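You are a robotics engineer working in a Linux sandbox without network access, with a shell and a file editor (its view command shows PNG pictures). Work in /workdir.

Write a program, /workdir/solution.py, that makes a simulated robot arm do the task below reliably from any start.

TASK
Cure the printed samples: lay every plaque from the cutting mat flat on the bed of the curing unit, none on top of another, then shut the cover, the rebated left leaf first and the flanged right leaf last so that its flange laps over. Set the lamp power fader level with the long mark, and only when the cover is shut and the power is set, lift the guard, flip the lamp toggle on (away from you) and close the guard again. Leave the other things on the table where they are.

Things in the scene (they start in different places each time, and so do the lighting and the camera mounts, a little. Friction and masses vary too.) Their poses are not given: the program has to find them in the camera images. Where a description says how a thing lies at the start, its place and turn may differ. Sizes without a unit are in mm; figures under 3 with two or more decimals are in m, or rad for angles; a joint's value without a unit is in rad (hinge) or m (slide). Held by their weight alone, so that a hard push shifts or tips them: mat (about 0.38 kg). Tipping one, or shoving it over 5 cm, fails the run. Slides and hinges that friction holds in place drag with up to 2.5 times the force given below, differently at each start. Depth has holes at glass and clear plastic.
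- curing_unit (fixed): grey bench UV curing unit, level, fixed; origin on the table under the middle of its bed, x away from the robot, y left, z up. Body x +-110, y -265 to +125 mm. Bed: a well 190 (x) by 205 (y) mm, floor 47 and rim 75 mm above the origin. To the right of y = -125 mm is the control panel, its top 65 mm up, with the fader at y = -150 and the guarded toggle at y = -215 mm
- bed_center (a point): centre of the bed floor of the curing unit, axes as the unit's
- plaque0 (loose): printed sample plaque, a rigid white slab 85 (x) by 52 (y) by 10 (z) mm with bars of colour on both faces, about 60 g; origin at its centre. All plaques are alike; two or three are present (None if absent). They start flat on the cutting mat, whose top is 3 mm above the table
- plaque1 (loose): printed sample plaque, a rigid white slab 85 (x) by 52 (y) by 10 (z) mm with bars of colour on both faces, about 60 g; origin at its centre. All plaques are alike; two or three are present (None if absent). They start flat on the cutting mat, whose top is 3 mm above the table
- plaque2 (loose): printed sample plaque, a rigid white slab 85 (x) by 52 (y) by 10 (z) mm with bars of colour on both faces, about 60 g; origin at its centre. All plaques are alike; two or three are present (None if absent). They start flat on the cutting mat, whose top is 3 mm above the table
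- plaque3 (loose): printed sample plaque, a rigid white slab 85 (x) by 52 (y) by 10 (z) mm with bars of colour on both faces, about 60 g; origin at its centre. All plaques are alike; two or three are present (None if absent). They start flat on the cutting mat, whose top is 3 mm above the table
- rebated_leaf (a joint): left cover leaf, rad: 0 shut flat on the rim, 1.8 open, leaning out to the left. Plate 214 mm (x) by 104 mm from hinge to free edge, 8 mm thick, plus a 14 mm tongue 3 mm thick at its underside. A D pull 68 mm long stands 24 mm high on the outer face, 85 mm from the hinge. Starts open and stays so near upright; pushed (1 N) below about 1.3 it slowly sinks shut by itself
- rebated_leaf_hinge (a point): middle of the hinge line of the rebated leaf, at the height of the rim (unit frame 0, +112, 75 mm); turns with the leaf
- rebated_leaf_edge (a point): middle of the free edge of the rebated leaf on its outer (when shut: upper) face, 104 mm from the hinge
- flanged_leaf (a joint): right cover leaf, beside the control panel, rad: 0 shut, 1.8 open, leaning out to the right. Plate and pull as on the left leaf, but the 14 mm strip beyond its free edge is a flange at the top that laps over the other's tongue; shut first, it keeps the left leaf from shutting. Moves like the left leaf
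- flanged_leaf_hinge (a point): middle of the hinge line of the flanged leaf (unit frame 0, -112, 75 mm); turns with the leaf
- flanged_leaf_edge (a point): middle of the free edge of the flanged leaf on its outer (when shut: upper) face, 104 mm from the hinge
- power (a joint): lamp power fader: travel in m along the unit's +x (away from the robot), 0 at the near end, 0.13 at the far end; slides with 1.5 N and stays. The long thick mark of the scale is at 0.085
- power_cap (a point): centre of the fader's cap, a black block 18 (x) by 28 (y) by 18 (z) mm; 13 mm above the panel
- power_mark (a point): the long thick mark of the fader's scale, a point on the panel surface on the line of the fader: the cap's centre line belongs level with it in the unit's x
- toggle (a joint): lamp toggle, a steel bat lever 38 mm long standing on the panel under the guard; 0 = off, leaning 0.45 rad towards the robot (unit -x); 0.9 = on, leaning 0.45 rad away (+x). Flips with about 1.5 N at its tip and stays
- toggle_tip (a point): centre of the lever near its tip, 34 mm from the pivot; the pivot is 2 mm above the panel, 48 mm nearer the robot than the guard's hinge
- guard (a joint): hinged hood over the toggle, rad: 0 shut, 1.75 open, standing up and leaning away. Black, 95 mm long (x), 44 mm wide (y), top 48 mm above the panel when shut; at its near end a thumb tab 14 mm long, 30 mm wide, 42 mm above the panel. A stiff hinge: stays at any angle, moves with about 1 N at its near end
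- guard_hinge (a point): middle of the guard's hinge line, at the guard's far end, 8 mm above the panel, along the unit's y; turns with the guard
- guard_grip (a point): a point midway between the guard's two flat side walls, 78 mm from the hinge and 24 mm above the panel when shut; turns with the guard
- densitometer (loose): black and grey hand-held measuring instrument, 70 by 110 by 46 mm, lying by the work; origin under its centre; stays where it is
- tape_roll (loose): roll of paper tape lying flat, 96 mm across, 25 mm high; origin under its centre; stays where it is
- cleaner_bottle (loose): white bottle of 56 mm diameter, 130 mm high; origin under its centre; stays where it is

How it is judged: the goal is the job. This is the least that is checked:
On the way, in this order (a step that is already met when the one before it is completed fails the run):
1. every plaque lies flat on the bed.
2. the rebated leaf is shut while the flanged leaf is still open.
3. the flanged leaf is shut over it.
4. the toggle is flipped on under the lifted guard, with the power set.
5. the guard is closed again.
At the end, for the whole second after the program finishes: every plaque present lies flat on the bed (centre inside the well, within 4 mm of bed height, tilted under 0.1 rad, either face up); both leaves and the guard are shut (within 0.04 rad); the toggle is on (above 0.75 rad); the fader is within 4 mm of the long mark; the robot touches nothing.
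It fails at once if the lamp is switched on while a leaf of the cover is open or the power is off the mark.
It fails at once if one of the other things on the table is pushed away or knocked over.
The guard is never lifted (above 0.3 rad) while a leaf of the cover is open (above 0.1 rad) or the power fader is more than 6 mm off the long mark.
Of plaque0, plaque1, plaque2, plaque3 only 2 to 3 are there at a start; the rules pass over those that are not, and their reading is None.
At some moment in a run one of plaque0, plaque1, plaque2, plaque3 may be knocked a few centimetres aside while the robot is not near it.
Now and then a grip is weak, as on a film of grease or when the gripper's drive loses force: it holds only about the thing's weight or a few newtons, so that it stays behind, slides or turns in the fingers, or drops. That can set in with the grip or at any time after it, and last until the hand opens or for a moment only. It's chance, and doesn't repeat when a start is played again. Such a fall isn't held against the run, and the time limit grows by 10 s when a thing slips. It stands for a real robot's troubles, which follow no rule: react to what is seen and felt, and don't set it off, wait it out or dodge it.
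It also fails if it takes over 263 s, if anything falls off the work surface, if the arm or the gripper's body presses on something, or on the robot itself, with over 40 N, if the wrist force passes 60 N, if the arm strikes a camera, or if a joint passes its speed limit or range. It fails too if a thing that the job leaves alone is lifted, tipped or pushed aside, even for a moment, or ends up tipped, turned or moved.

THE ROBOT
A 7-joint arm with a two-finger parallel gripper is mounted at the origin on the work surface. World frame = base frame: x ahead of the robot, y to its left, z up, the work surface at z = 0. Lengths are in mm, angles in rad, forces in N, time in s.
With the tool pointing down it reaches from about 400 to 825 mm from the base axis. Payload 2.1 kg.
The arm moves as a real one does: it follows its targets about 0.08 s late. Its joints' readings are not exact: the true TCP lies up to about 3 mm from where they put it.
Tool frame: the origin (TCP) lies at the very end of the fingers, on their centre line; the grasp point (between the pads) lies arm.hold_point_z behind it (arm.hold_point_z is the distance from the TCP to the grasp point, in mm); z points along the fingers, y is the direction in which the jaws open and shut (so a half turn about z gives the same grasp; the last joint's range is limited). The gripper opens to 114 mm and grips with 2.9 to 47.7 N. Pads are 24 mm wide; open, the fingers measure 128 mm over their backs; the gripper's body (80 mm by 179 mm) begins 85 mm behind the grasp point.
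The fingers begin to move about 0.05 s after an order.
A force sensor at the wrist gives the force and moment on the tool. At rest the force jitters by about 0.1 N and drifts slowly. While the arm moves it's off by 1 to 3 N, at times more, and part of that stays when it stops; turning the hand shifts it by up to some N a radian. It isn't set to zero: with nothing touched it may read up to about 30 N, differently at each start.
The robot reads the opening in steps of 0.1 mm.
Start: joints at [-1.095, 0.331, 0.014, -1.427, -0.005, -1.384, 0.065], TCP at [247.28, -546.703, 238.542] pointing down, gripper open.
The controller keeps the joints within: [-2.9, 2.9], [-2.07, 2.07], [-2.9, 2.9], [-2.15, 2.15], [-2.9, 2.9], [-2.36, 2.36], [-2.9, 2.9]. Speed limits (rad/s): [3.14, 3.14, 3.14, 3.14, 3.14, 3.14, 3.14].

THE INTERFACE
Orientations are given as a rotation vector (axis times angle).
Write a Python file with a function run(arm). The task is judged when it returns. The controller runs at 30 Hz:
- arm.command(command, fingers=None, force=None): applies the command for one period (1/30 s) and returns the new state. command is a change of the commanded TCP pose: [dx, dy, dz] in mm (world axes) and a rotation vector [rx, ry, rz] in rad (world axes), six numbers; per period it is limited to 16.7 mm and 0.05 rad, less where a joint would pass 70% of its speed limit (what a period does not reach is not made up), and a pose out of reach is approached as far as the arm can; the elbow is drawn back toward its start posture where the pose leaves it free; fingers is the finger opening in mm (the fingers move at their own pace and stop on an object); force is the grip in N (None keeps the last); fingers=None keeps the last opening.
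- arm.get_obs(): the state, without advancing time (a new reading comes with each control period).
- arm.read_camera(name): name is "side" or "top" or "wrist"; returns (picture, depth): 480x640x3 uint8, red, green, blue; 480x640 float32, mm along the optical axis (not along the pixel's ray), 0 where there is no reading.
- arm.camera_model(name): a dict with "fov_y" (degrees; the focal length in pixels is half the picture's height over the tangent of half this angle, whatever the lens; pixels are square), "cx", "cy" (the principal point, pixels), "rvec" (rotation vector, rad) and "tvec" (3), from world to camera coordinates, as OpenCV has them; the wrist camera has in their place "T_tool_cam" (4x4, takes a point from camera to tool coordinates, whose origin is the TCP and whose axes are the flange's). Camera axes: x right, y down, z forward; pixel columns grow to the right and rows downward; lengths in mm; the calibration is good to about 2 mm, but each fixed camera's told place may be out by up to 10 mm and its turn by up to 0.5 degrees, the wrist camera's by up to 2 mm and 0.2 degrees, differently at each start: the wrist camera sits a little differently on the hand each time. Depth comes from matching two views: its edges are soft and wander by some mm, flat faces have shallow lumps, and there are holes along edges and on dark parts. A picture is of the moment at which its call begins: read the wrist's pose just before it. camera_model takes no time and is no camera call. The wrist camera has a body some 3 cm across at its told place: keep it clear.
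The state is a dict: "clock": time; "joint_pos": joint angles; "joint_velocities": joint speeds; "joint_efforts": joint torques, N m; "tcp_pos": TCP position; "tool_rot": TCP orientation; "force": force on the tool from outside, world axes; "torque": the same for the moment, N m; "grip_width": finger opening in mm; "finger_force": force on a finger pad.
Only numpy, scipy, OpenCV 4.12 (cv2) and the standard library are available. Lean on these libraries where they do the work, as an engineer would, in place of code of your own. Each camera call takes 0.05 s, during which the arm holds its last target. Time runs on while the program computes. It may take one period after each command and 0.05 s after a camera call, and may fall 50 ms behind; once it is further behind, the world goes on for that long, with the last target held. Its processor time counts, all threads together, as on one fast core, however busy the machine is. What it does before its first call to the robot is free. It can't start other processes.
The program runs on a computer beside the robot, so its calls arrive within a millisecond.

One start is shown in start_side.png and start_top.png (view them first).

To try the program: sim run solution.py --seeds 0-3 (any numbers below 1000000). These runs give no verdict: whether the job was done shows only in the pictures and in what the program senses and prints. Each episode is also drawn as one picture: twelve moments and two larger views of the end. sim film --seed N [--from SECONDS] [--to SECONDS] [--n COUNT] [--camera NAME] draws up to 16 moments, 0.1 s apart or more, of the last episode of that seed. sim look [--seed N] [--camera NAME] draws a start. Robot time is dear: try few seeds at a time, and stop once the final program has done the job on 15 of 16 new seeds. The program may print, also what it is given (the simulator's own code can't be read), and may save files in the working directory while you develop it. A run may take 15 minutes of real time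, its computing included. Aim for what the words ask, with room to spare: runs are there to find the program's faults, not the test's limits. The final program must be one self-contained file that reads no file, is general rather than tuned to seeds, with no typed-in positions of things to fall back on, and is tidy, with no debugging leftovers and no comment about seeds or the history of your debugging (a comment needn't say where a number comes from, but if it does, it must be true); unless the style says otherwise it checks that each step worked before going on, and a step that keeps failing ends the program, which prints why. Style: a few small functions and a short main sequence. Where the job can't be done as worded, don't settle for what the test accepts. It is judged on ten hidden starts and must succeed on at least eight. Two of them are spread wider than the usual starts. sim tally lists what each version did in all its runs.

View /workdir/start_side.png

View /workdir/start_top.png

```bash
cd /workdir; ls -la; sim --help; sim run --help; sim film --help; sim look --help; nproc; python3 -c "import matplotlib; print('mpl')"
```

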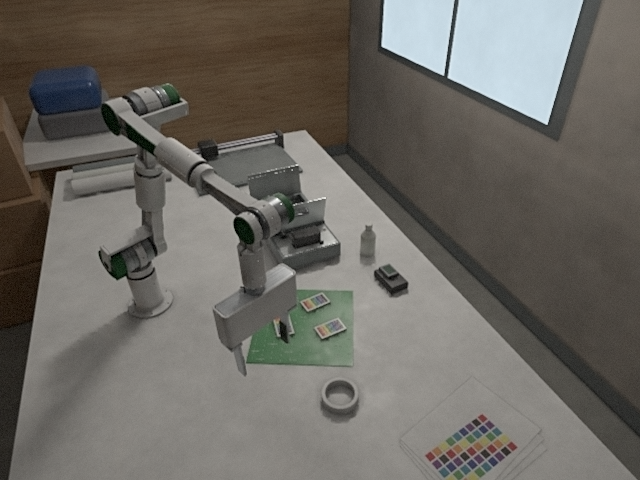

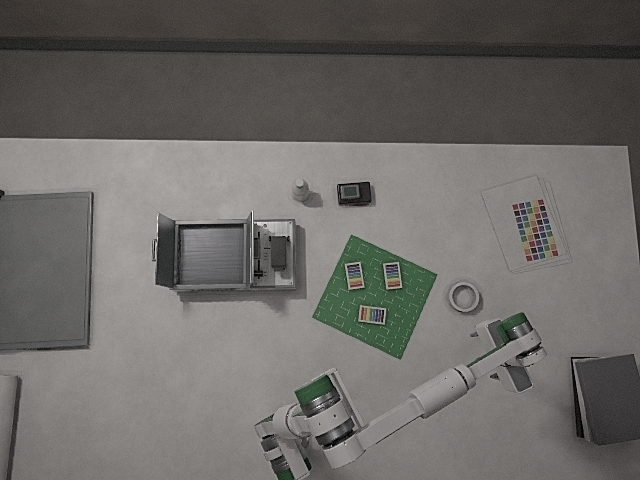

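```text
total 824
drwxr-xr-x  3 agent agent   4096 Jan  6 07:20 .
drwxr-xr-x 23 root  root    4096 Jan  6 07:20 ..
drwxr-xr-x  2 agent agent   4096 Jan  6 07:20 pics
-rw-r--r--  1 agent agent 414909 Jan  1  1970 start_side.png
-rw-r--r--  1 agent agent 413019 Jan  1  1970 start_top.png
usage: sim [-h] {run,look,film,tally} ...

positional arguments:
  {run,look,film,tally}

options:
  -h, --help            show this help message and exit
usage: sim run [-h] [--seeds SEEDS] [--film] program

positional arguments:
  program

options:
  -h, --help     show this help message and exit
  --seeds SEEDS
  --film
usage: sim film [-h] [--seed SEED] [--from START] [--to STOP] [--n N]
                [--camera CAMERA]

options:
  -h, --help       show this help message and exit
  --seed SEED
  --from START
  --to STOP
  --n N
  --camera CAMERA
usage: sim look [-h] [--seed SEED] [--camera CAMERA]

options:
  -h, --help       show this help message and exit
  --seed SEED
  --camera CAMERA
4
Traceback (most recent call last):
  File "<string>", line 1, in <module>
    import matplotlib; print('mpl')
    ^^^^^^^^^^^^^^^^^
ModuleNotFoundError: No module named 'matplotlib'
```

```bash
cd /workdir; for s in 0 1 2 3 4 5 6 7; do sim look --seed $s --camera top; done; sim look --seed 0 --camera wrist; ls pics; python3 -c "import cv2,scipy;print(cv2.__version__)"; sim tally
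```

```text
picture: /workdir/pics/look_1.png
picture: /workdir/pics/look_2.png
picture: /workdir/pics/look_3.png
picture: /workdir/pics/look_4.png
picture: /workdir/pics/look_5.png
picture: /workdir/pics/look_6.png
picture: /workdir/pics/look_7.png
picture: /workdir/pics/look_8.png
picture: /workdir/pics/look_9.png
look_1.png
look_2.png
look_3.png
look_4.png
look_5.png
look_6.png
look_7.png
look_8.png
look_9.png
4.12.0
no runs yet
```

```bash
cd /workdir; python3 -c "
import cv2,numpy as np
im=[cv2.imread(f'pics/look_{i}.png') for i in range(1,10)]
print([i.shape for i in im])
cv2.imwrite('m.png',np.vstack([np.hstack(im[i*3:i*3+3]) for i in range(3)]))"
```

View /workdir/m.png

```text
[(480, 640, 3), (480, 640, 3), (480, 640, 3), (480, 640, 3), (480, 640, 3), (480, 640, 3), (480, 640, 3), (480, 640, 3), (480, 640, 3)]
```

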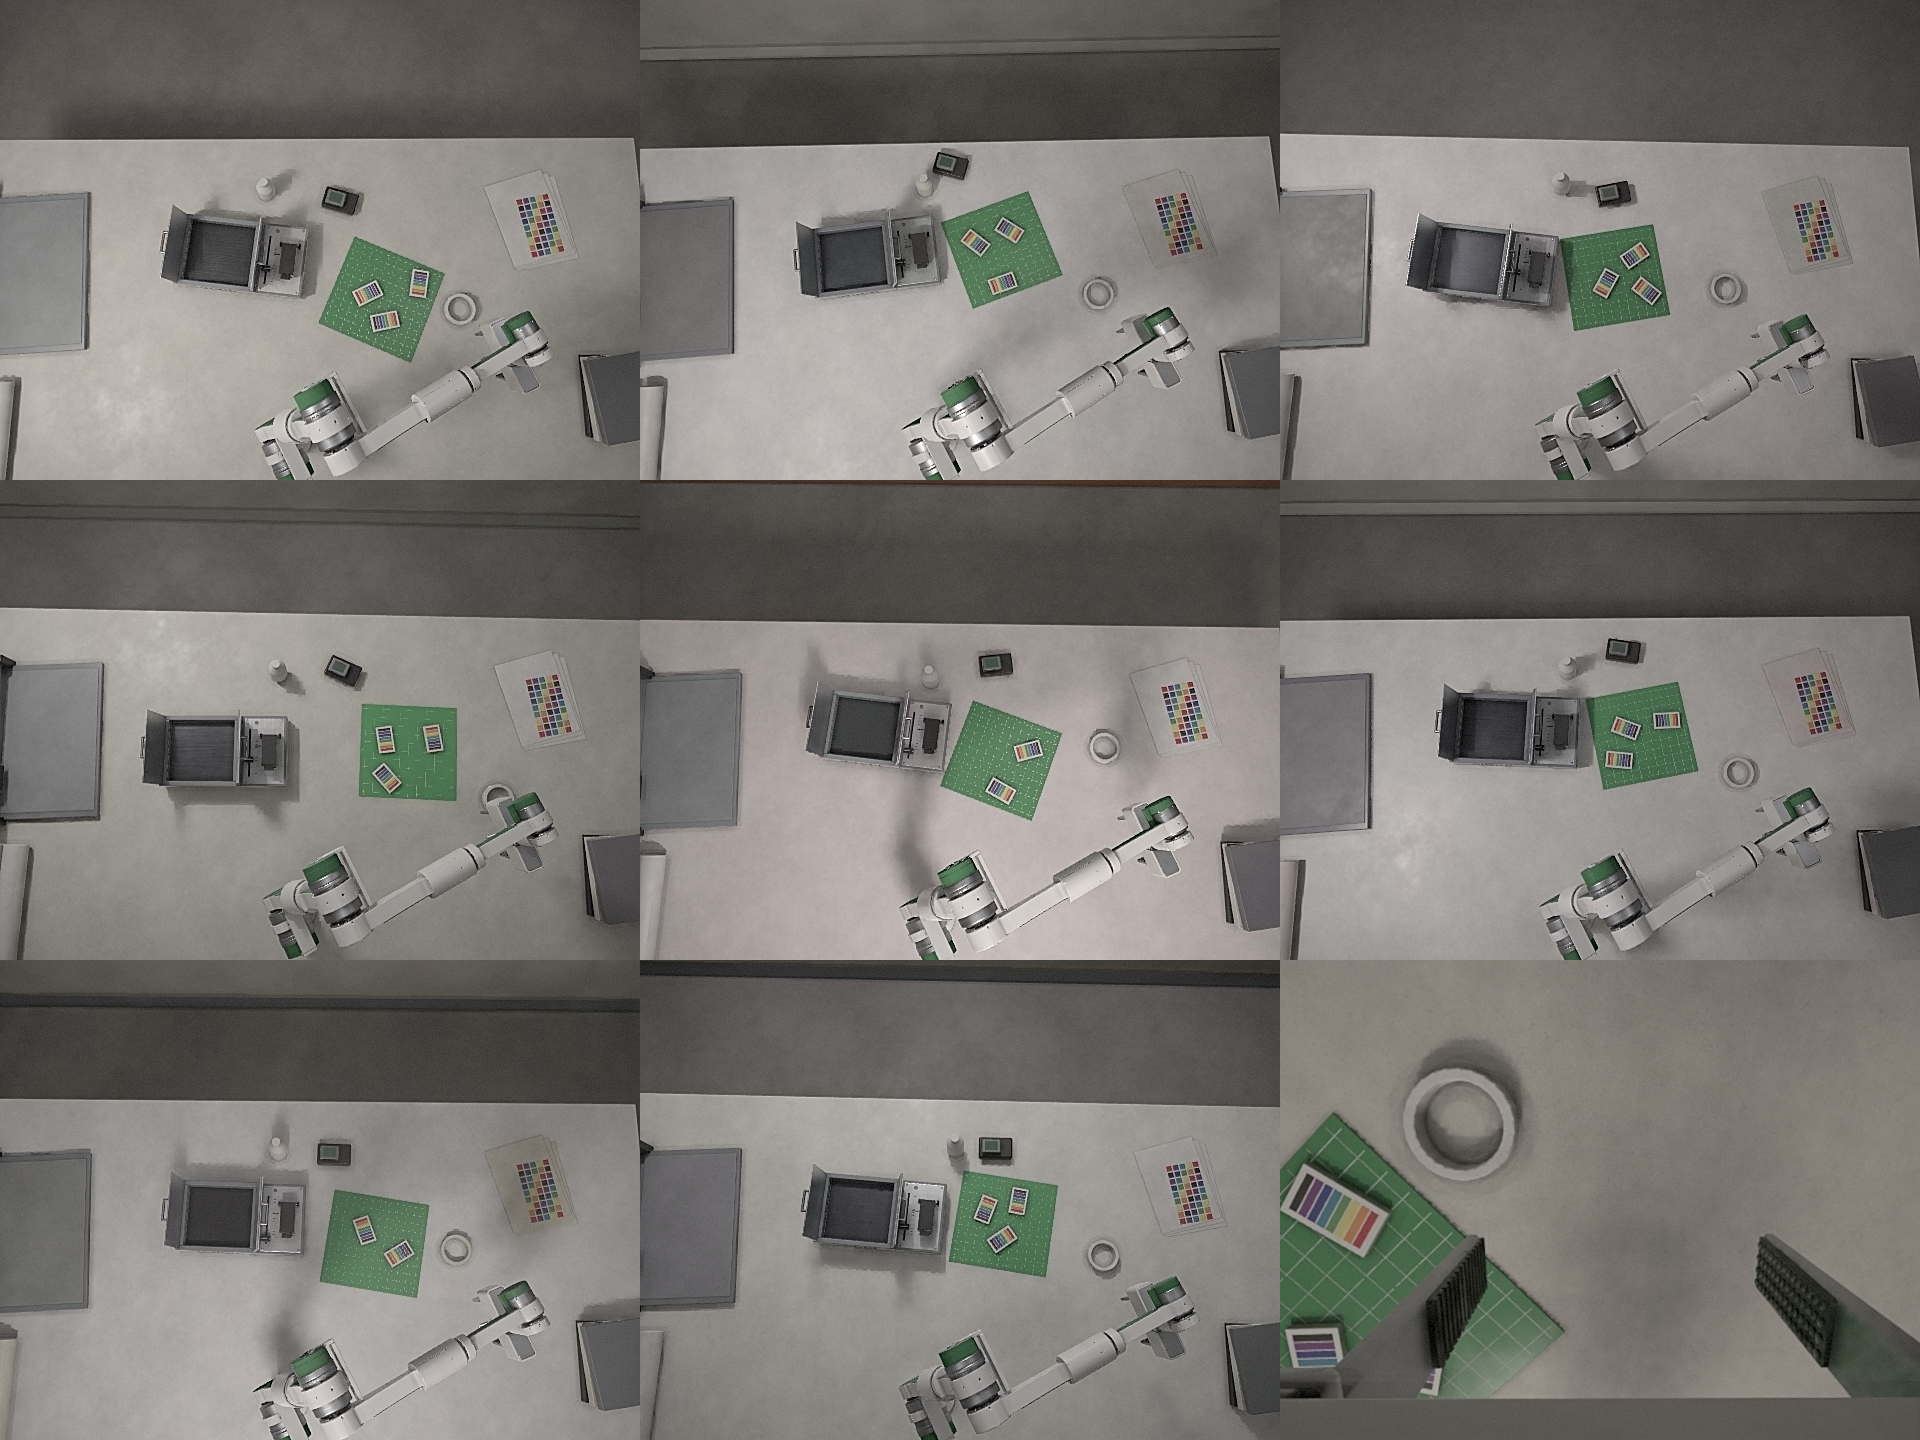

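```bash
cd /workdir; mkdir -p d; cat > e0.py <<'E'
import numpy as np, pickle, time
def run(arm):
    o=arm.get_obs(); print(o)
    D={}
    for n in ('top','side','wrist'):
        print(n,arm.camera_model(n)); D[n]=(arm.read_camera(n),arm.camera_model(n),arm.get_obs())
    print(arm.hold_point_z, [a for a in dir(arm) if not a.startswith('_')])
    pickle.dump(D,open('d/e0.pkl','wb'))
E
sim run e0.py --seeds 0
```

```text
seed 0: ran (1.45 s)
  peaks (forces smoothed over 0.04 s; joint_speed as a share of its limit): {'wrist_N': 0.18, 'joint_speed': 0.0}
  printed:
    {'clock': 0.0, 'joint_pos': array([-1.09556081,  0.33473414,  0.01737501, -1.43145911, -0.00446751,
           -1.38030733,  0.06662085]), 'joint_velocities': array([-0.00390554,  0.00229268, -0.00239468, -0.00343437,  0.00384084,
            0.00269715,  0.00119205]), 'joint_efforts': array([ 4.58672306e-02, -1.92940360e+01, -8.59119472e-01,  1.00551532e+01,
           -6.23981553e-01, -1.74202191e-02,  5.42285924e-02]), 'tcp_pos': array([ 248.51615102, -545.75783115,  234.06390986]), 'tool_rot': array([-2.63779078,  1.69987375,  0.00566042]), 'force': array([  4.44126558,   8.39679144, -14.05573781]), 'torque': array([ 0.26456848, -0.0197412 ,  0.0703483 ]), 'finger_force': 0.0, 'grip_width': 113.58200000000001}
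    top {'fov_y': 47.37384698939708, 'cx': 319.55946493139305, 'cy': 238.36448418853325, 'rvec': array([ 2.11258193, -2.13406377,  0.2013809 ]), 'tvec': array([ -89.48955856,  604.21935891, 1650.033406  ])}
    side {'fov_y': 55.493949456644465, 'cx': 323.17032868359183, 'cy': 243.04374190214838, 'rvec': array([ 2.16860442, -0.42159723,  0.2195954 ]), 'tvec': array([-579.87301987,  176.58666447, 1442.67075783])}
    wrist {'fov_y': 56.278699709092606, 'cx': 317.9124817844547, 'cy': 237.07646330624902, 'T_tool_cam': array([[-1.05391718e-04, -9.71960194e-01, -2.35145425e-01,
             6.95463445e+01],
           [ 9.99999971e-01, -1.53681228e-04,  1.87034557e-04,
            -9.42543061e+00],
           [-2.17927582e-04, -2.35145398e-01,  9.71960181e-01,
            -1.78849390e+02],
           [ 0.00000000e+00,  0.00000000e+00,  0.00000000e+00,
             1.00000000e+00]])}
    11.5 ['Unreachable', 'camera_model', 'command', 'get_obs', 'hold_point_z', 'read_camera']
1 run
```

```bash
cd /workdir; cat > v.py <<'E'
import numpy as np, cv2, pickle
from scipy.spatial.transform import Rotation as R
def pose(m,o):
    if 'T_tool_cam' in m:
        T=np.eye(4);T[:3,:3]=R.from_rotvec(o['tool_rot']).as_matrix();T[:3,3]=o['tcp_pos'];return T@m['T_tool_cam']
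    T=np.eye(4);T[:3,:3]=R.from_rotvec(m['rvec']).as_matrix();T[:3,3]=m['tvec'];return np.linalg.inv(T)
def cloud(e):
    (im,d),m,o=e;T=pose(m,o);f=240/np.tan(np.radians(m['fov_y'])/2)
    v,u=np.mgrid[:480,:640];P=np.dstack([(u-m['cx'])/f*d,(v-m['cy'])/f*d,d])
    P=P@T[:3,:3].T+T[:3,3];P[d==0]=np.nan;return P
def zc(P,lo=-10,hi=200):
    z=P[...,2];c=cv2.applyColorMap(np.clip(np.nan_to_num((z-lo)/(hi-lo))*255,0,255).astype(np.uint8),cv2.COLORMAP_TURBO);c[np.isnan(z)]=0;return c
E
python3 -c "
from v import *
D=pickle.load(open('d/e0.pkl','rb'))
P=cloud(D['top']);W=cloud(D['wrist'])
print(pose(*D['top'][1:]))
for u,v in [(220,255),(285,255),(380,300),(265,190),(100,400),(400,170)]:print(P[v,u])
a=cv2.resize(np.hstack([zc(P)[160:400,140:460],D['top'][0][0][160:400,140:460,::-1]]),None,fx=2,fy=2,interpolation=0)
cv2.imwrite('m.png',np.vstack([a,np.hstack([zc(W,-10,40),D['wrist'][0][0][...,::-1]])]))"
```

View /workdir/m.png

```text
[[-1.01373690e-02 -9.82337963e-01  1.86840467e-01  2.84347414e+02]
 [-9.99948592e-01  9.91810319e-03 -2.10831487e-03 -9.19988780e+01]
 [ 2.17974707e-04 -1.86852234e-01 -9.82388006e-01  1.73389227e+03]
 [ 0.00000000e+00  0.00000000e+00  0.00000000e+00  1.00000000e+00]]
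[555.64197266 215.77517998  45.95348968]
[540.94136679   7.899572   125.25947676]
[ 413.25490616 -283.46203117   10.3244348 ]
[750.34993441  72.11264935  95.32418814]
[119.91199877 573.73375288  16.01564699]
[ 8.41546771e+02 -3.63951590e+02 -4.35199480e-01]
```

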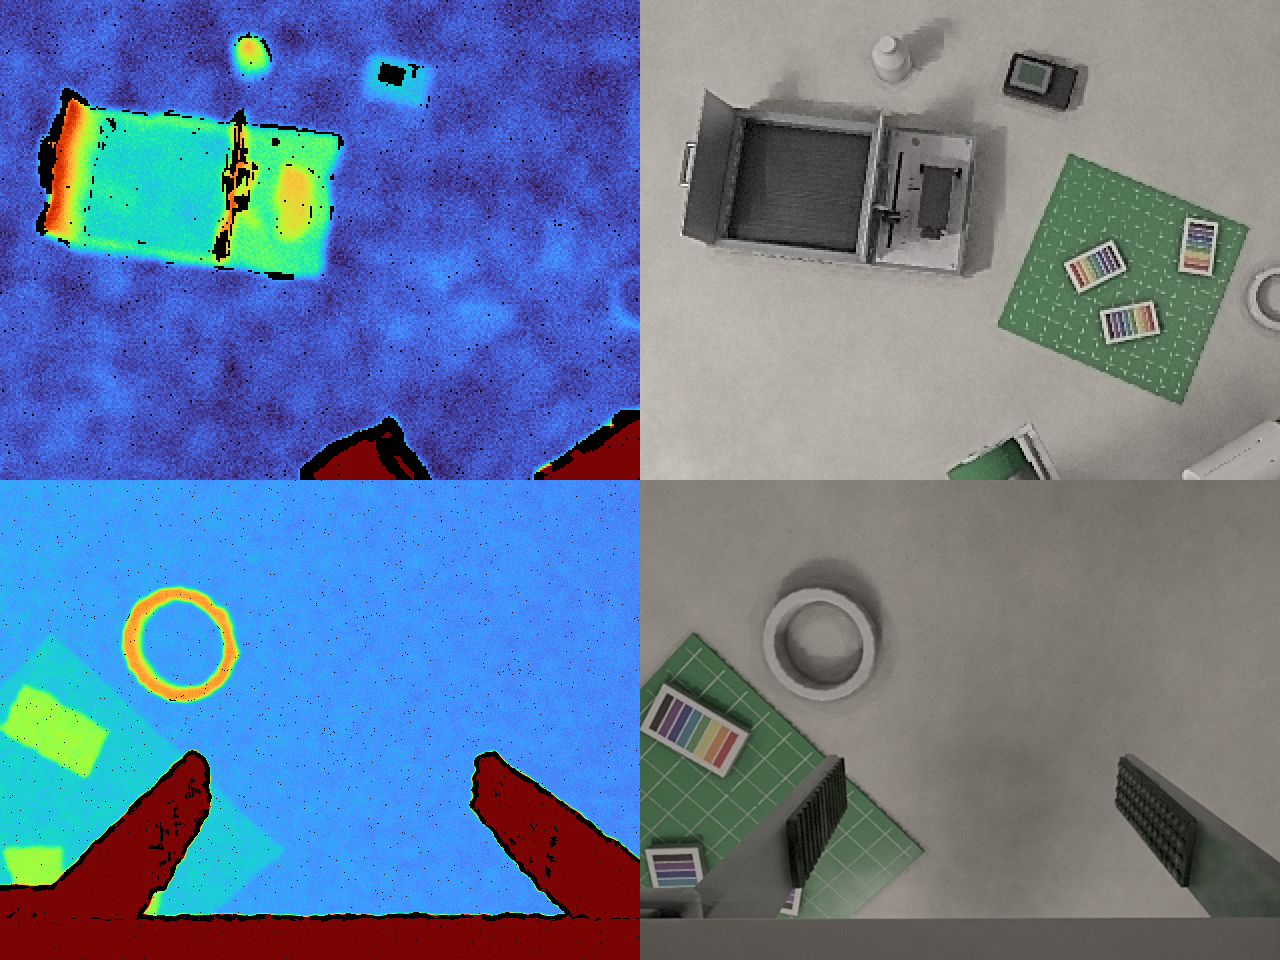

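```bash
cd /workdir; cat > e1.py <<'E'
import numpy as np, cv2, pickle
from scipy.spatial.transform import Rotation as R
exec(open('/workdir/v.py').read())
def down(yaw): return R.from_euler('z',yaw)*R.from_euler('x',np.pi)
def hmap(P,x0,y0,nx,ny,c):
    P=P.reshape(-1,3);P=P[np.isfinite(P[:,2])]
    i=((P[:,0]-x0)/c).astype(int);j=((P[:,1]-y0)/c).astype(int);k=(P[:,0]>x0)&(P[:,1]>y0)&(i<nx)&(j<ny)
    n=np.bincount(i[k]*ny+j[k],minlength=nx*ny);s=np.bincount(i[k]*ny+j[k],P[k,2],minlength=nx*ny)
    return (s/np.maximum(n,1)).reshape(nx,ny),n.reshape(nx,ny)>0
def coarse(P):
    H,ok=hmap(P,100,-700,180,280,5.)
    M=np.where(ok,np.where((H>28)&(H<220),1,-1),0).astype(np.float32)
    g=(np.arange(-56,57))*5.;X,Y=np.meshgrid(g,g,indexing='ij');best=[]
    for a in np.arange(-.7,.7,.025):
        x=X*np.cos(a)+Y*np.sin(a);y=-X*np.sin(a)+Y*np.cos(a)
        T=np.where((abs(x)<110)&(abs(y)<195),1,np.where((abs(x)<140)&(y>-225)&(y<195),-1,0)).astype(np.float32)
        _,s,_,(j,i)=cv2.minMaxLoc(cv2.filter2D(M,-1,T,borderType=cv2.BORDER_CONSTANT))
        best.append((s,100+i*5+2.5-70*np.sin(a),-700+j*5+2.5+70*np.cos(a),a))
    return max(best)
def run(arm):
    o=arm.get_obs();S=dict(p=o['tcp_pos'].copy(),r=R.from_rotvec(o['tool_rot']))
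    def move(p,r,v=250):
        p0,r0=S['p'],S['r'];d=np.array(p)-p0;w=(r*r0.inv()).as_rotvec()
        n=int(max(np.linalg.norm(d)/v,np.linalg.norm(w)/.8,.3)*1.57*30)
        s=np.diff((1-np.cos(np.linspace(0,np.pi,n+1)))/2)
        for k in s:o=arm.command(np.r_[d*k,w*k])
        S['p'],S['r']=np.array(p,float),r
        for i in range(12):
            o=arm.command(np.zeros(6))
        print(o['clock'],np.round(o['tcp_pos']-p,2),np.round((R.from_rotvec(o['tool_rot'])*r.inv()).as_rotvec(),4),o['joint_pos'].round(2),o['force'].round(1))
    def snap(n):
        o=arm.get_obs();return (arm.read_camera(n),arm.camera_model(n),o)
    D={'top':snap('top')}
    s,x,y,a=coarse(cloud(D['top']));print(s,x,y,a,arm.get_obs()['clock']);D['c']=(x,y,a)
    U=lambda u,v,z:[x+u*np.cos(a)-v*np.sin(a),y+u*np.sin(a)+v*np.cos(a),z]
    move([470,-250,260],down(-.4));D['mat']=snap('wrist')
    move(U(-20,-70,330),down(a));D['u0']=snap('wrist')
    move(U(-20,0,230),down(a));D['u1']=snap('wrist')
    move(U(-20,-190,220),down(a));D['u2']=snap('wrist');D['side']=snap('side')
    move(U(0,-180,220),down(a-np.pi/2));D['u3']=snap('wrist')
    for f in (60,0):
        for i in range(40): o=arm.command(np.zeros(6),fingers=f)
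        print(o['grip_width']);D[f'f{f}']=snap('wrist')
    D['side2']=snap('side');D['top2']=snap('top')
    pickle.dump(D,open('d/e1.pkl','wb'))
E
sim run e1.py --seeds 0; python3 -c "
from v import *
D=pickle.load(open('d/e1.pkl','rb'))
r=[np.hstack([D[k][0][0][...,::-1],zc(cloud(D[k]),0,130)]) for k in ('mat','u0','u1','u2','u3')]+[np.hstack([D[k][0][0][...,::-1] for k in ('f0','side2')])]
cv2.imwrite('m.png',np.vstack(r[:3]));cv2.imwrite('m2.png',np.vstack(r[3:]))"
```

View /workdir/m.png

View /workdir/m2.png

```text
seed 0: ran (16.48 s, 0.17 s of it while the program computed)
  peaks (forces smoothed over 0.04 s; joint_speed as a share of its limit): {'wrist_N': 1.54, 'joint_speed': 0.26}
  printed:
    4010.0 559.4883391652779 212.1502915694618 -0.09999999999999942 0.2167
    2.9167 [-1.37 -1.17  4.47] [-0.0032 -0.0041 -0.0013] [-0.57  0.15  0.17 -1.59 -0.03 -1.39  0.01] [  0.6   7.8 -14.5]
    5.9 [-0.82 -4.    4.49] [-0.0028 -0.0049 -0.0069] [ 0.12  0.17  0.26 -1.42 -0.05 -1.56  0.48] [ -0.8   6.5 -14.1]
    7.0833 [-1.46 -2.51  3.69] [-0.0025 -0.0039 -0.0031] [ 0.28  0.26  0.2  -1.53 -0.06 -1.36  0.59] [ -0.9   6.9 -14.3]
    8.7 [-0.07  0.16  4.45] [-0.0003 -0.0081  0.0015] [ 0.12  0.17 -0.   -1.66 -0.   -1.3   0.22] [ -1.    6.5 -14.2]
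    12.2667 [-0.91 -0.78  4.16] [-0.005   0.002  -0.0016] [ 0.22  0.24 -0.11 -1.59  0.02 -1.32  1.78] [  7.    7.3 -14.5]
    60.024
    0.488
seed 0 drawn, picture: /workdir/pics/film_2_0.png
1 run
```

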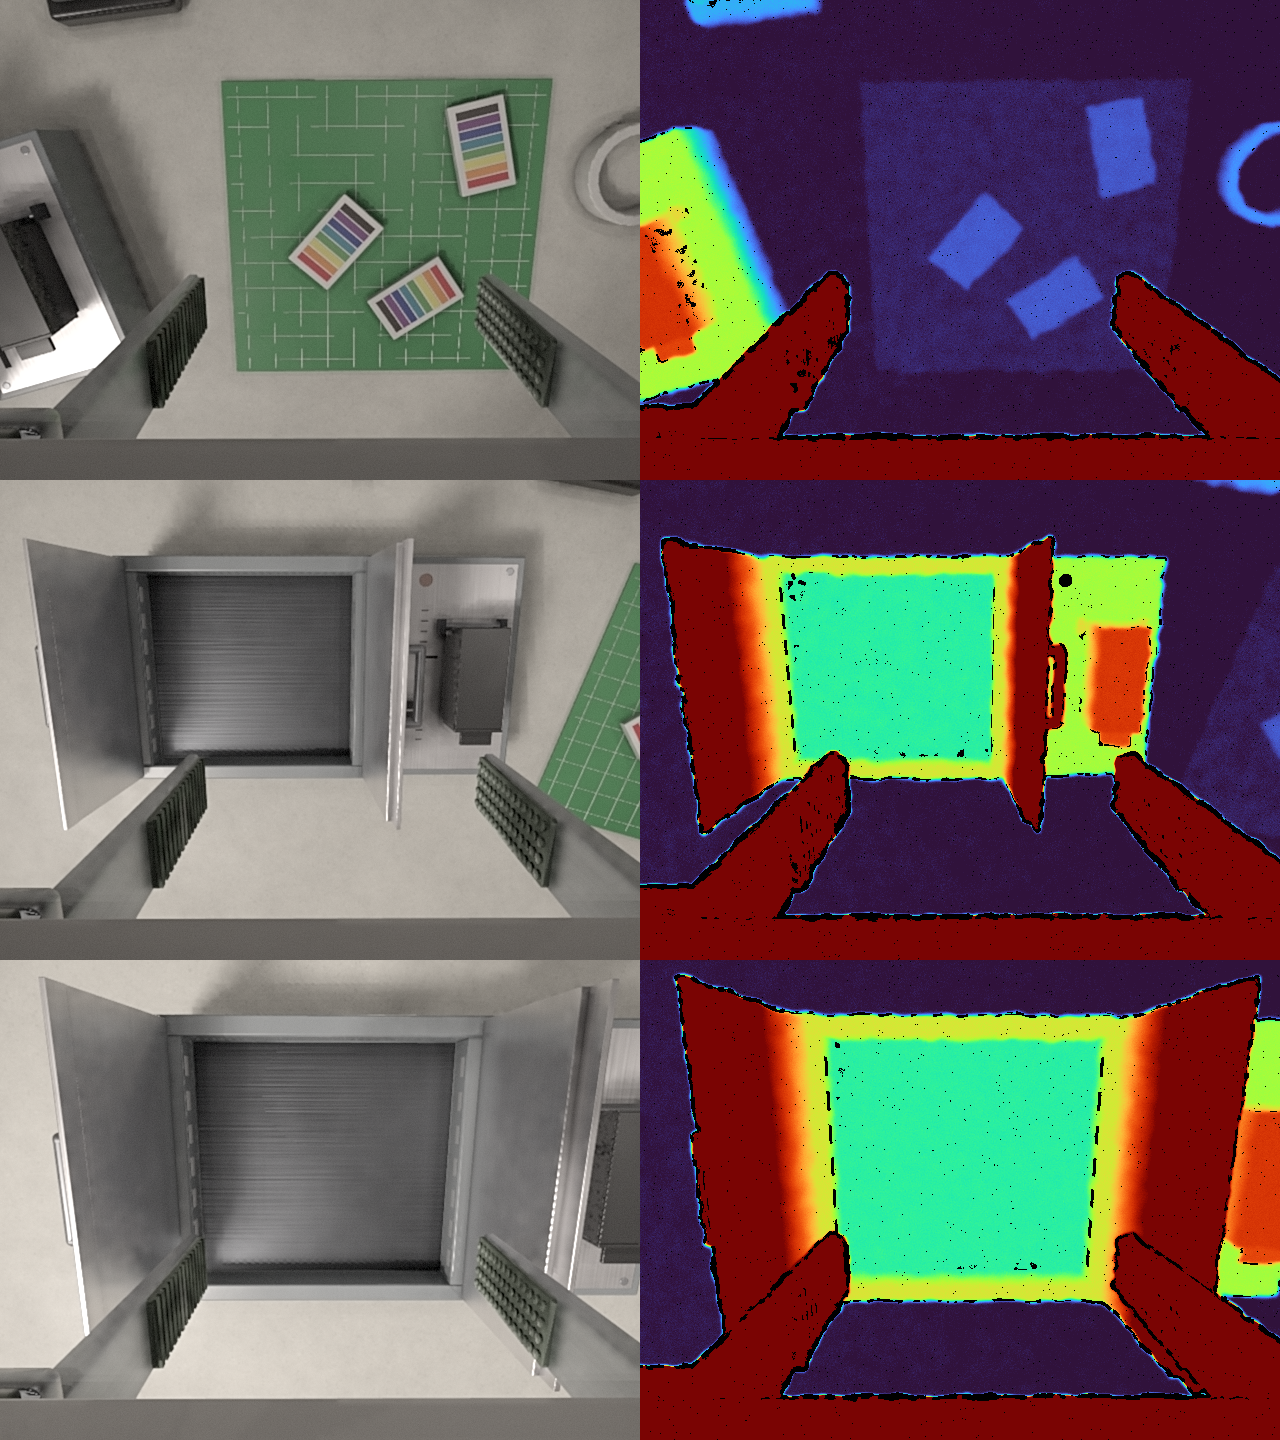

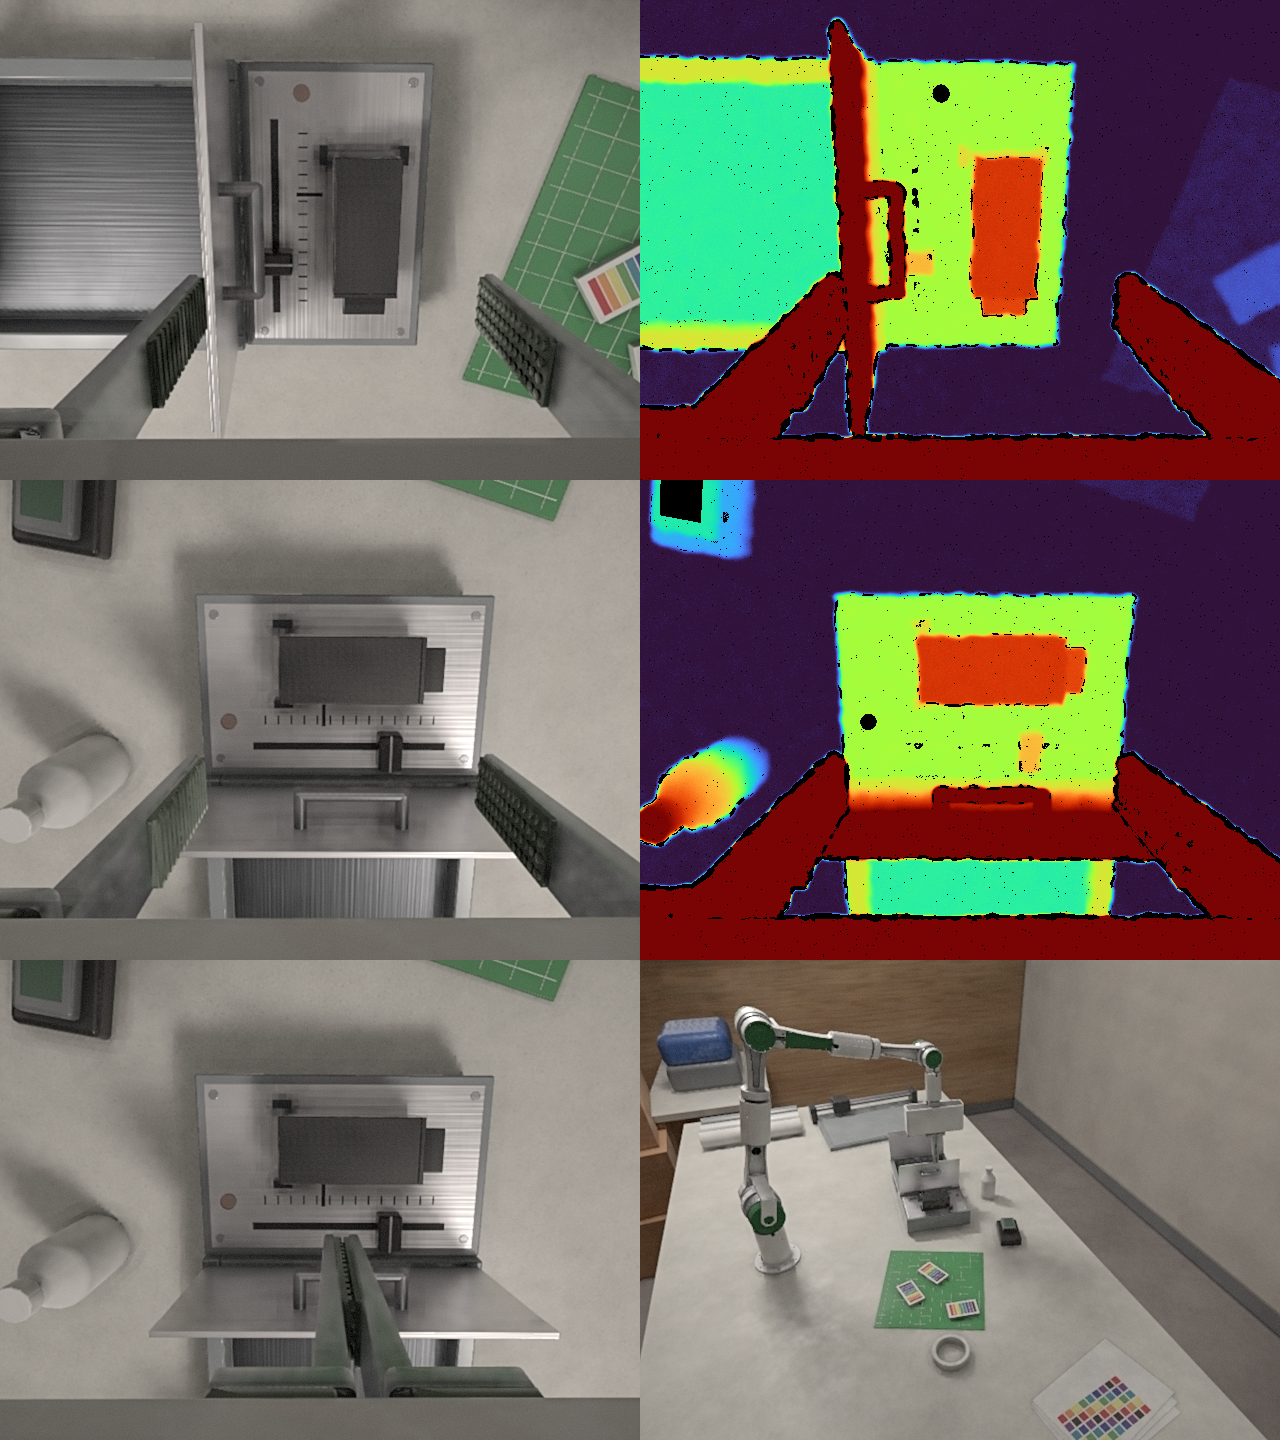

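```bash
cd /workdir; cat > a1.py <<'E'
from v import *
D=pickle.load(open('d/e1.pkl','rb'))
def rect(P,lo,hi):
    m=((P[...,2]>lo)&(P[...,2]<hi)).astype(np.uint8)
    m=cv2.morphologyEx(cv2.morphologyEx(m,cv2.MORPH_CLOSE,np.ones((3,3))),cv2.MORPH_OPEN,np.ones((5,5)))
    n,l,s,c=cv2.connectedComponentsWithStats(m);k=1+np.argmax(s[1:,4]);Q=P[(l==k)&np.isfinite(P[...,2])]
    return cv2.minAreaRect(Q[:,:2].astype(np.float32)),np.median(Q[:,2])
for k in('u0','u1'):print(rect(cloud(D[k]),40,58))
for k in('u0','u2','u3'):print(rect(cloud(D[k]),108,120))
(c,s,a),_=rect(cloud(D['u1']),40,58);a=np.radians(a-90 if a>45 else a)
Rz=R.from_euler('z',a).as_matrix();c=np.r_[c,0]
def ortho(e,z,x0=120,y0=-100,n=(240,180),s=4):
    (im,d),m,o=e;T=np.linalg.inv(pose(m,o));f=240/np.tan(np.radians(m['fov_y'])/2)
    i,j=np.mgrid[:n[0]*s,:n[1]*s];W=np.dstack([x0-i/s,y0-j/s,0*i+z])@Rz.T+c;C=W@T[:3,:3].T+T[:3,3]
    o=cv2.remap(im[...,::-1],(C[...,0]/C[...,2]*f+m['cx']).astype('f'),(C[...,1]/C[...,2]*f+m['cy']).astype('f'),1)
    for x in range(-100,101,20):cv2.putText(o,f'-{x}',(0,(x0-x)*s+4),0,.4,(0,0,255))
    for y in range(-120,-281,-20):cv2.putText(o,f'|{y}',((y0-y)*s-2,12),0,.4,(0,0,255))
    return o
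cv2.imwrite('m.png',np.hstack([ortho(D['u2'],65),ortho(D['u3'],65)]))
img=np.full((1300,1500,3),255,np.uint8)
for k,col in(('u0',(255,0,0)),('u1',(0,160,0)),('u2',(0,0,255)),('u3',(0,0,0))):
    Q=(cloud(D[k]).reshape(-1,3)-c)@Rz;Q=Q[np.isfinite(Q[:,2])&(Q[:,2]<215)&(Q[:,2]>0)]
    q=Q[(abs(Q[:,0])<20)&(Q[:,1]<200)&(Q[:,1]>-290)];img[(650-q[:,2]*3).astype(int),(600-q[:,1]*3).astype(int)]=col
    q=Q[(abs(Q[:,1]+215)<8)&(abs(Q[:,0])<140)];img[(1290-q[:,2]*5).astype(int).clip(0,1299),(750+q[:,0]*5).astype(int)]=col
    for nm,mk in dict(table=(Q[:,2]<5),panel=(abs(Q[:,2]-65)<5)&(Q[:,1]<-130),guard=abs(Q[:,2]-113)<4,cap=(abs(Q[:,2]-87)<3)&(abs(Q[:,1]+150)<12)).items():
        q=Q[mk&((Q[:,1]<-185)|(nm!='guard'))]
        if len(q):print(k,nm,np.percentile(q,[1,50,99],axis=0).round(1).T.tolist())
for y in range(-280,200,20):cv2.putText(img,f'|{y}',(600-y*3-2,665),0,.4,(0,0,255))
for z in range(0,220,20):cv2.putText(img,f'-{z}',(0,654-z*3),0,.4,(0,0,255))
for x in range(-120,130,10):cv2.putText(img,f'|{x}',(748+x*5,1200),0,.4,(0,0,255))
cv2.imwrite('m2.png',img)
m=D['f0'][1];o=D['f0'][2]
for k in('u3','f60','f0'):
    Q=cloud((D[k][0],m,dict(tcp_pos=np.zeros(3),tool_rot=np.zeros(3)))).reshape(-1,3);Q=Q[Q[:,2]<10]
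    for z in range(0,-110,-12):
        q=Q[(abs(Q[:,2]-z)<2)&(Q[:,1]>0)]
        if len(q):print(k,z,np.percentile(q[:,:2],[2,98],axis=0).round(1).T.tolist())
E
python3 a1.py
```

View /workdir/m.png

View /workdir/m2.png

```text
(((548.7484130859375, 216.74139404296875), (208.13784790039062, 193.70700073242188), 83.68270874023438), np.float64(47.6098922242177))
(((548.8157348632812, 215.24783325195312), (208.71206665039062, 193.73843383789062), 84.08416748046875), np.float64(47.760845514174264))
(((518.2495727539062, 2.6955738067626953), (44.953670501708984, 104.09580993652344), 83.12242889404297), np.float64(112.44725651283582))
(((516.4506225585938, 3.0292110443115234), (44.33316421508789, 106.73500061035156), 84.05780029296875), np.float64(112.7975154268417))
(((519.14111328125, 3.7810630798339844), (44.76423263549805, 107.19418334960938), 84.240478515625), np.float64(112.73208300165413))
u0 table [[-320.6, -100.2, 190.1], [-452.6, -62.6, 320.6], [0.0, 0.9, 4.1]]
u0 panel [[-105.8, 55.9, 106.5], [-262.3, -196.9, -160.6], [61.3, 65.4, 69.4]]
u0 guard [[-55.9, -2.7, 41.8], [-234.8, -213.8, -193.5], [109.3, 112.5, 114.6]]
u0 cap [[-111.5, 29.6, 121.9], [-161.5, -154.6, -146.3], [84.1, 86.3, 89.6]]
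u1 table [[-249.0, -101.2, 163.7], [-244.6, 121.3, 318.7], [0.0, 0.9, 3.8]]
u1 panel [[-108.2, 53.0, 106.7], [-261.9, -226.6, -211.4], [62.0, 65.2, 69.3]]
u1 guard [[-56.2, -9.3, 42.8], [-221.3, -203.4, -192.3], [109.2, 112.5, 114.4]]
u1 cap [[-155.7, -11.9, 120.4], [-157.6, -148.4, -140.0], [84.3, 84.8, 88.7]]
u2 table [[-238.7, -25.6, 163.1], [-481.8, -319.3, 121.7], [0.0, 1.1, 4.2]]
u2 panel [[-107.1, 36.2, 106.0], [-261.6, -183.7, -131.6], [62.1, 65.6, 68.5]]
u2 guard [[-57.8, -2.6, 41.8], [-234.8, -214.0, -193.5], [109.3, 112.8, 114.6]]
u2 cap [[-43.0, -34.2, -8.6], [-161.9, -153.3, -143.5], [84.1, 86.9, 89.2]]
u3 table [[-277.8, 143.8, 323.2], [-354.4, -222.5, 45.0], [0.0, 0.6, 4.0]]
u3 panel [[-105.2, 12.7, 108.3], [-260.8, -190.4, -131.2], [62.0, 65.5, 68.3]]
u3 guard [[-54.5, -3.7, 43.6], [-234.6, -214.3, -193.2], [109.4, 112.8, 114.6]]
u3 cap [[-41.6, -33.2, 222.2], [-161.7, -151.0, -138.2], [84.1, 86.8, 88.7]]
u3 0 [[-33.6, 9.3], [58.1, 85.4]]
u3 -12 [[-19.4, 10.1], [56.8, 79.7]]
u3 -24 [[-17.4, 10.7], [56.3, 74.6]]
u3 -36 [[-12.9, 10.9], [56.4, 73.3]]
u3 -48 [[-10.2, 11.1], [56.6, 68.0]]
u3 -60 [[-11.9, 11.3], [56.8, 65.6]]
u3 -72 [[-11.0, 11.1], [59.0, 66.8]]
u3 -84 [[-3.3, 11.4], [56.1, 65.3]]
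u3 -96 [[3.9, 8.8], [3.1, 60.1]]
u3 -108 [[13.3, 16.0], [1.0, 49.5]]
f60 0 [[-39.7, 9.6], [30.9, 80.2]]
f60 -12 [[-28.9, 10.9], [29.5, 50.2]]
f60 -24 [[-24.1, 10.9], [29.5, 52.0]]
f60 -36 [[-16.3, 11.1], [29.8, 40.7]]
f60 -48 [[-12.9, 10.7], [29.8, 40.5]]
f60 -60 [[-11.6, 10.8], [30.5, 38.8]]
f60 -72 [[-10.6, 11.3], [32.5, 41.8]]
f60 -84 [[-3.2, 11.5], [32.0, 47.5]]
f60 -96 [[5.2, 13.1], [13.1, 51.2]]
f60 -108 [[14.1, 18.5], [14.2, 48.6]]
f0 0 [[-68.0, 9.1], [0.8, 125.7]]
f0 -12 [[-45.3, 11.1], [0.2, 22.5]]
f0 -24 [[-44.3, 11.3], [0.3, 54.5]]
f0 -36 [[-39.9, 11.0], [0.2, 95.8]]
f0 -48 [[-24.3, 11.2], [0.3, 16.6]]
f0 -60 [[-11.8, 11.2], [0.1, 10.9]]
f0 -72 [[-9.9, 11.6], [2.8, 23.1]]
f0 -84 [[-3.0, 11.4], [2.9, 40.9]]
f0 -96 [[4.6, 14.3], [2.9, 52.9]]
f0 -108 [[15.0, 18.3], [3.4, 32.4]]
```

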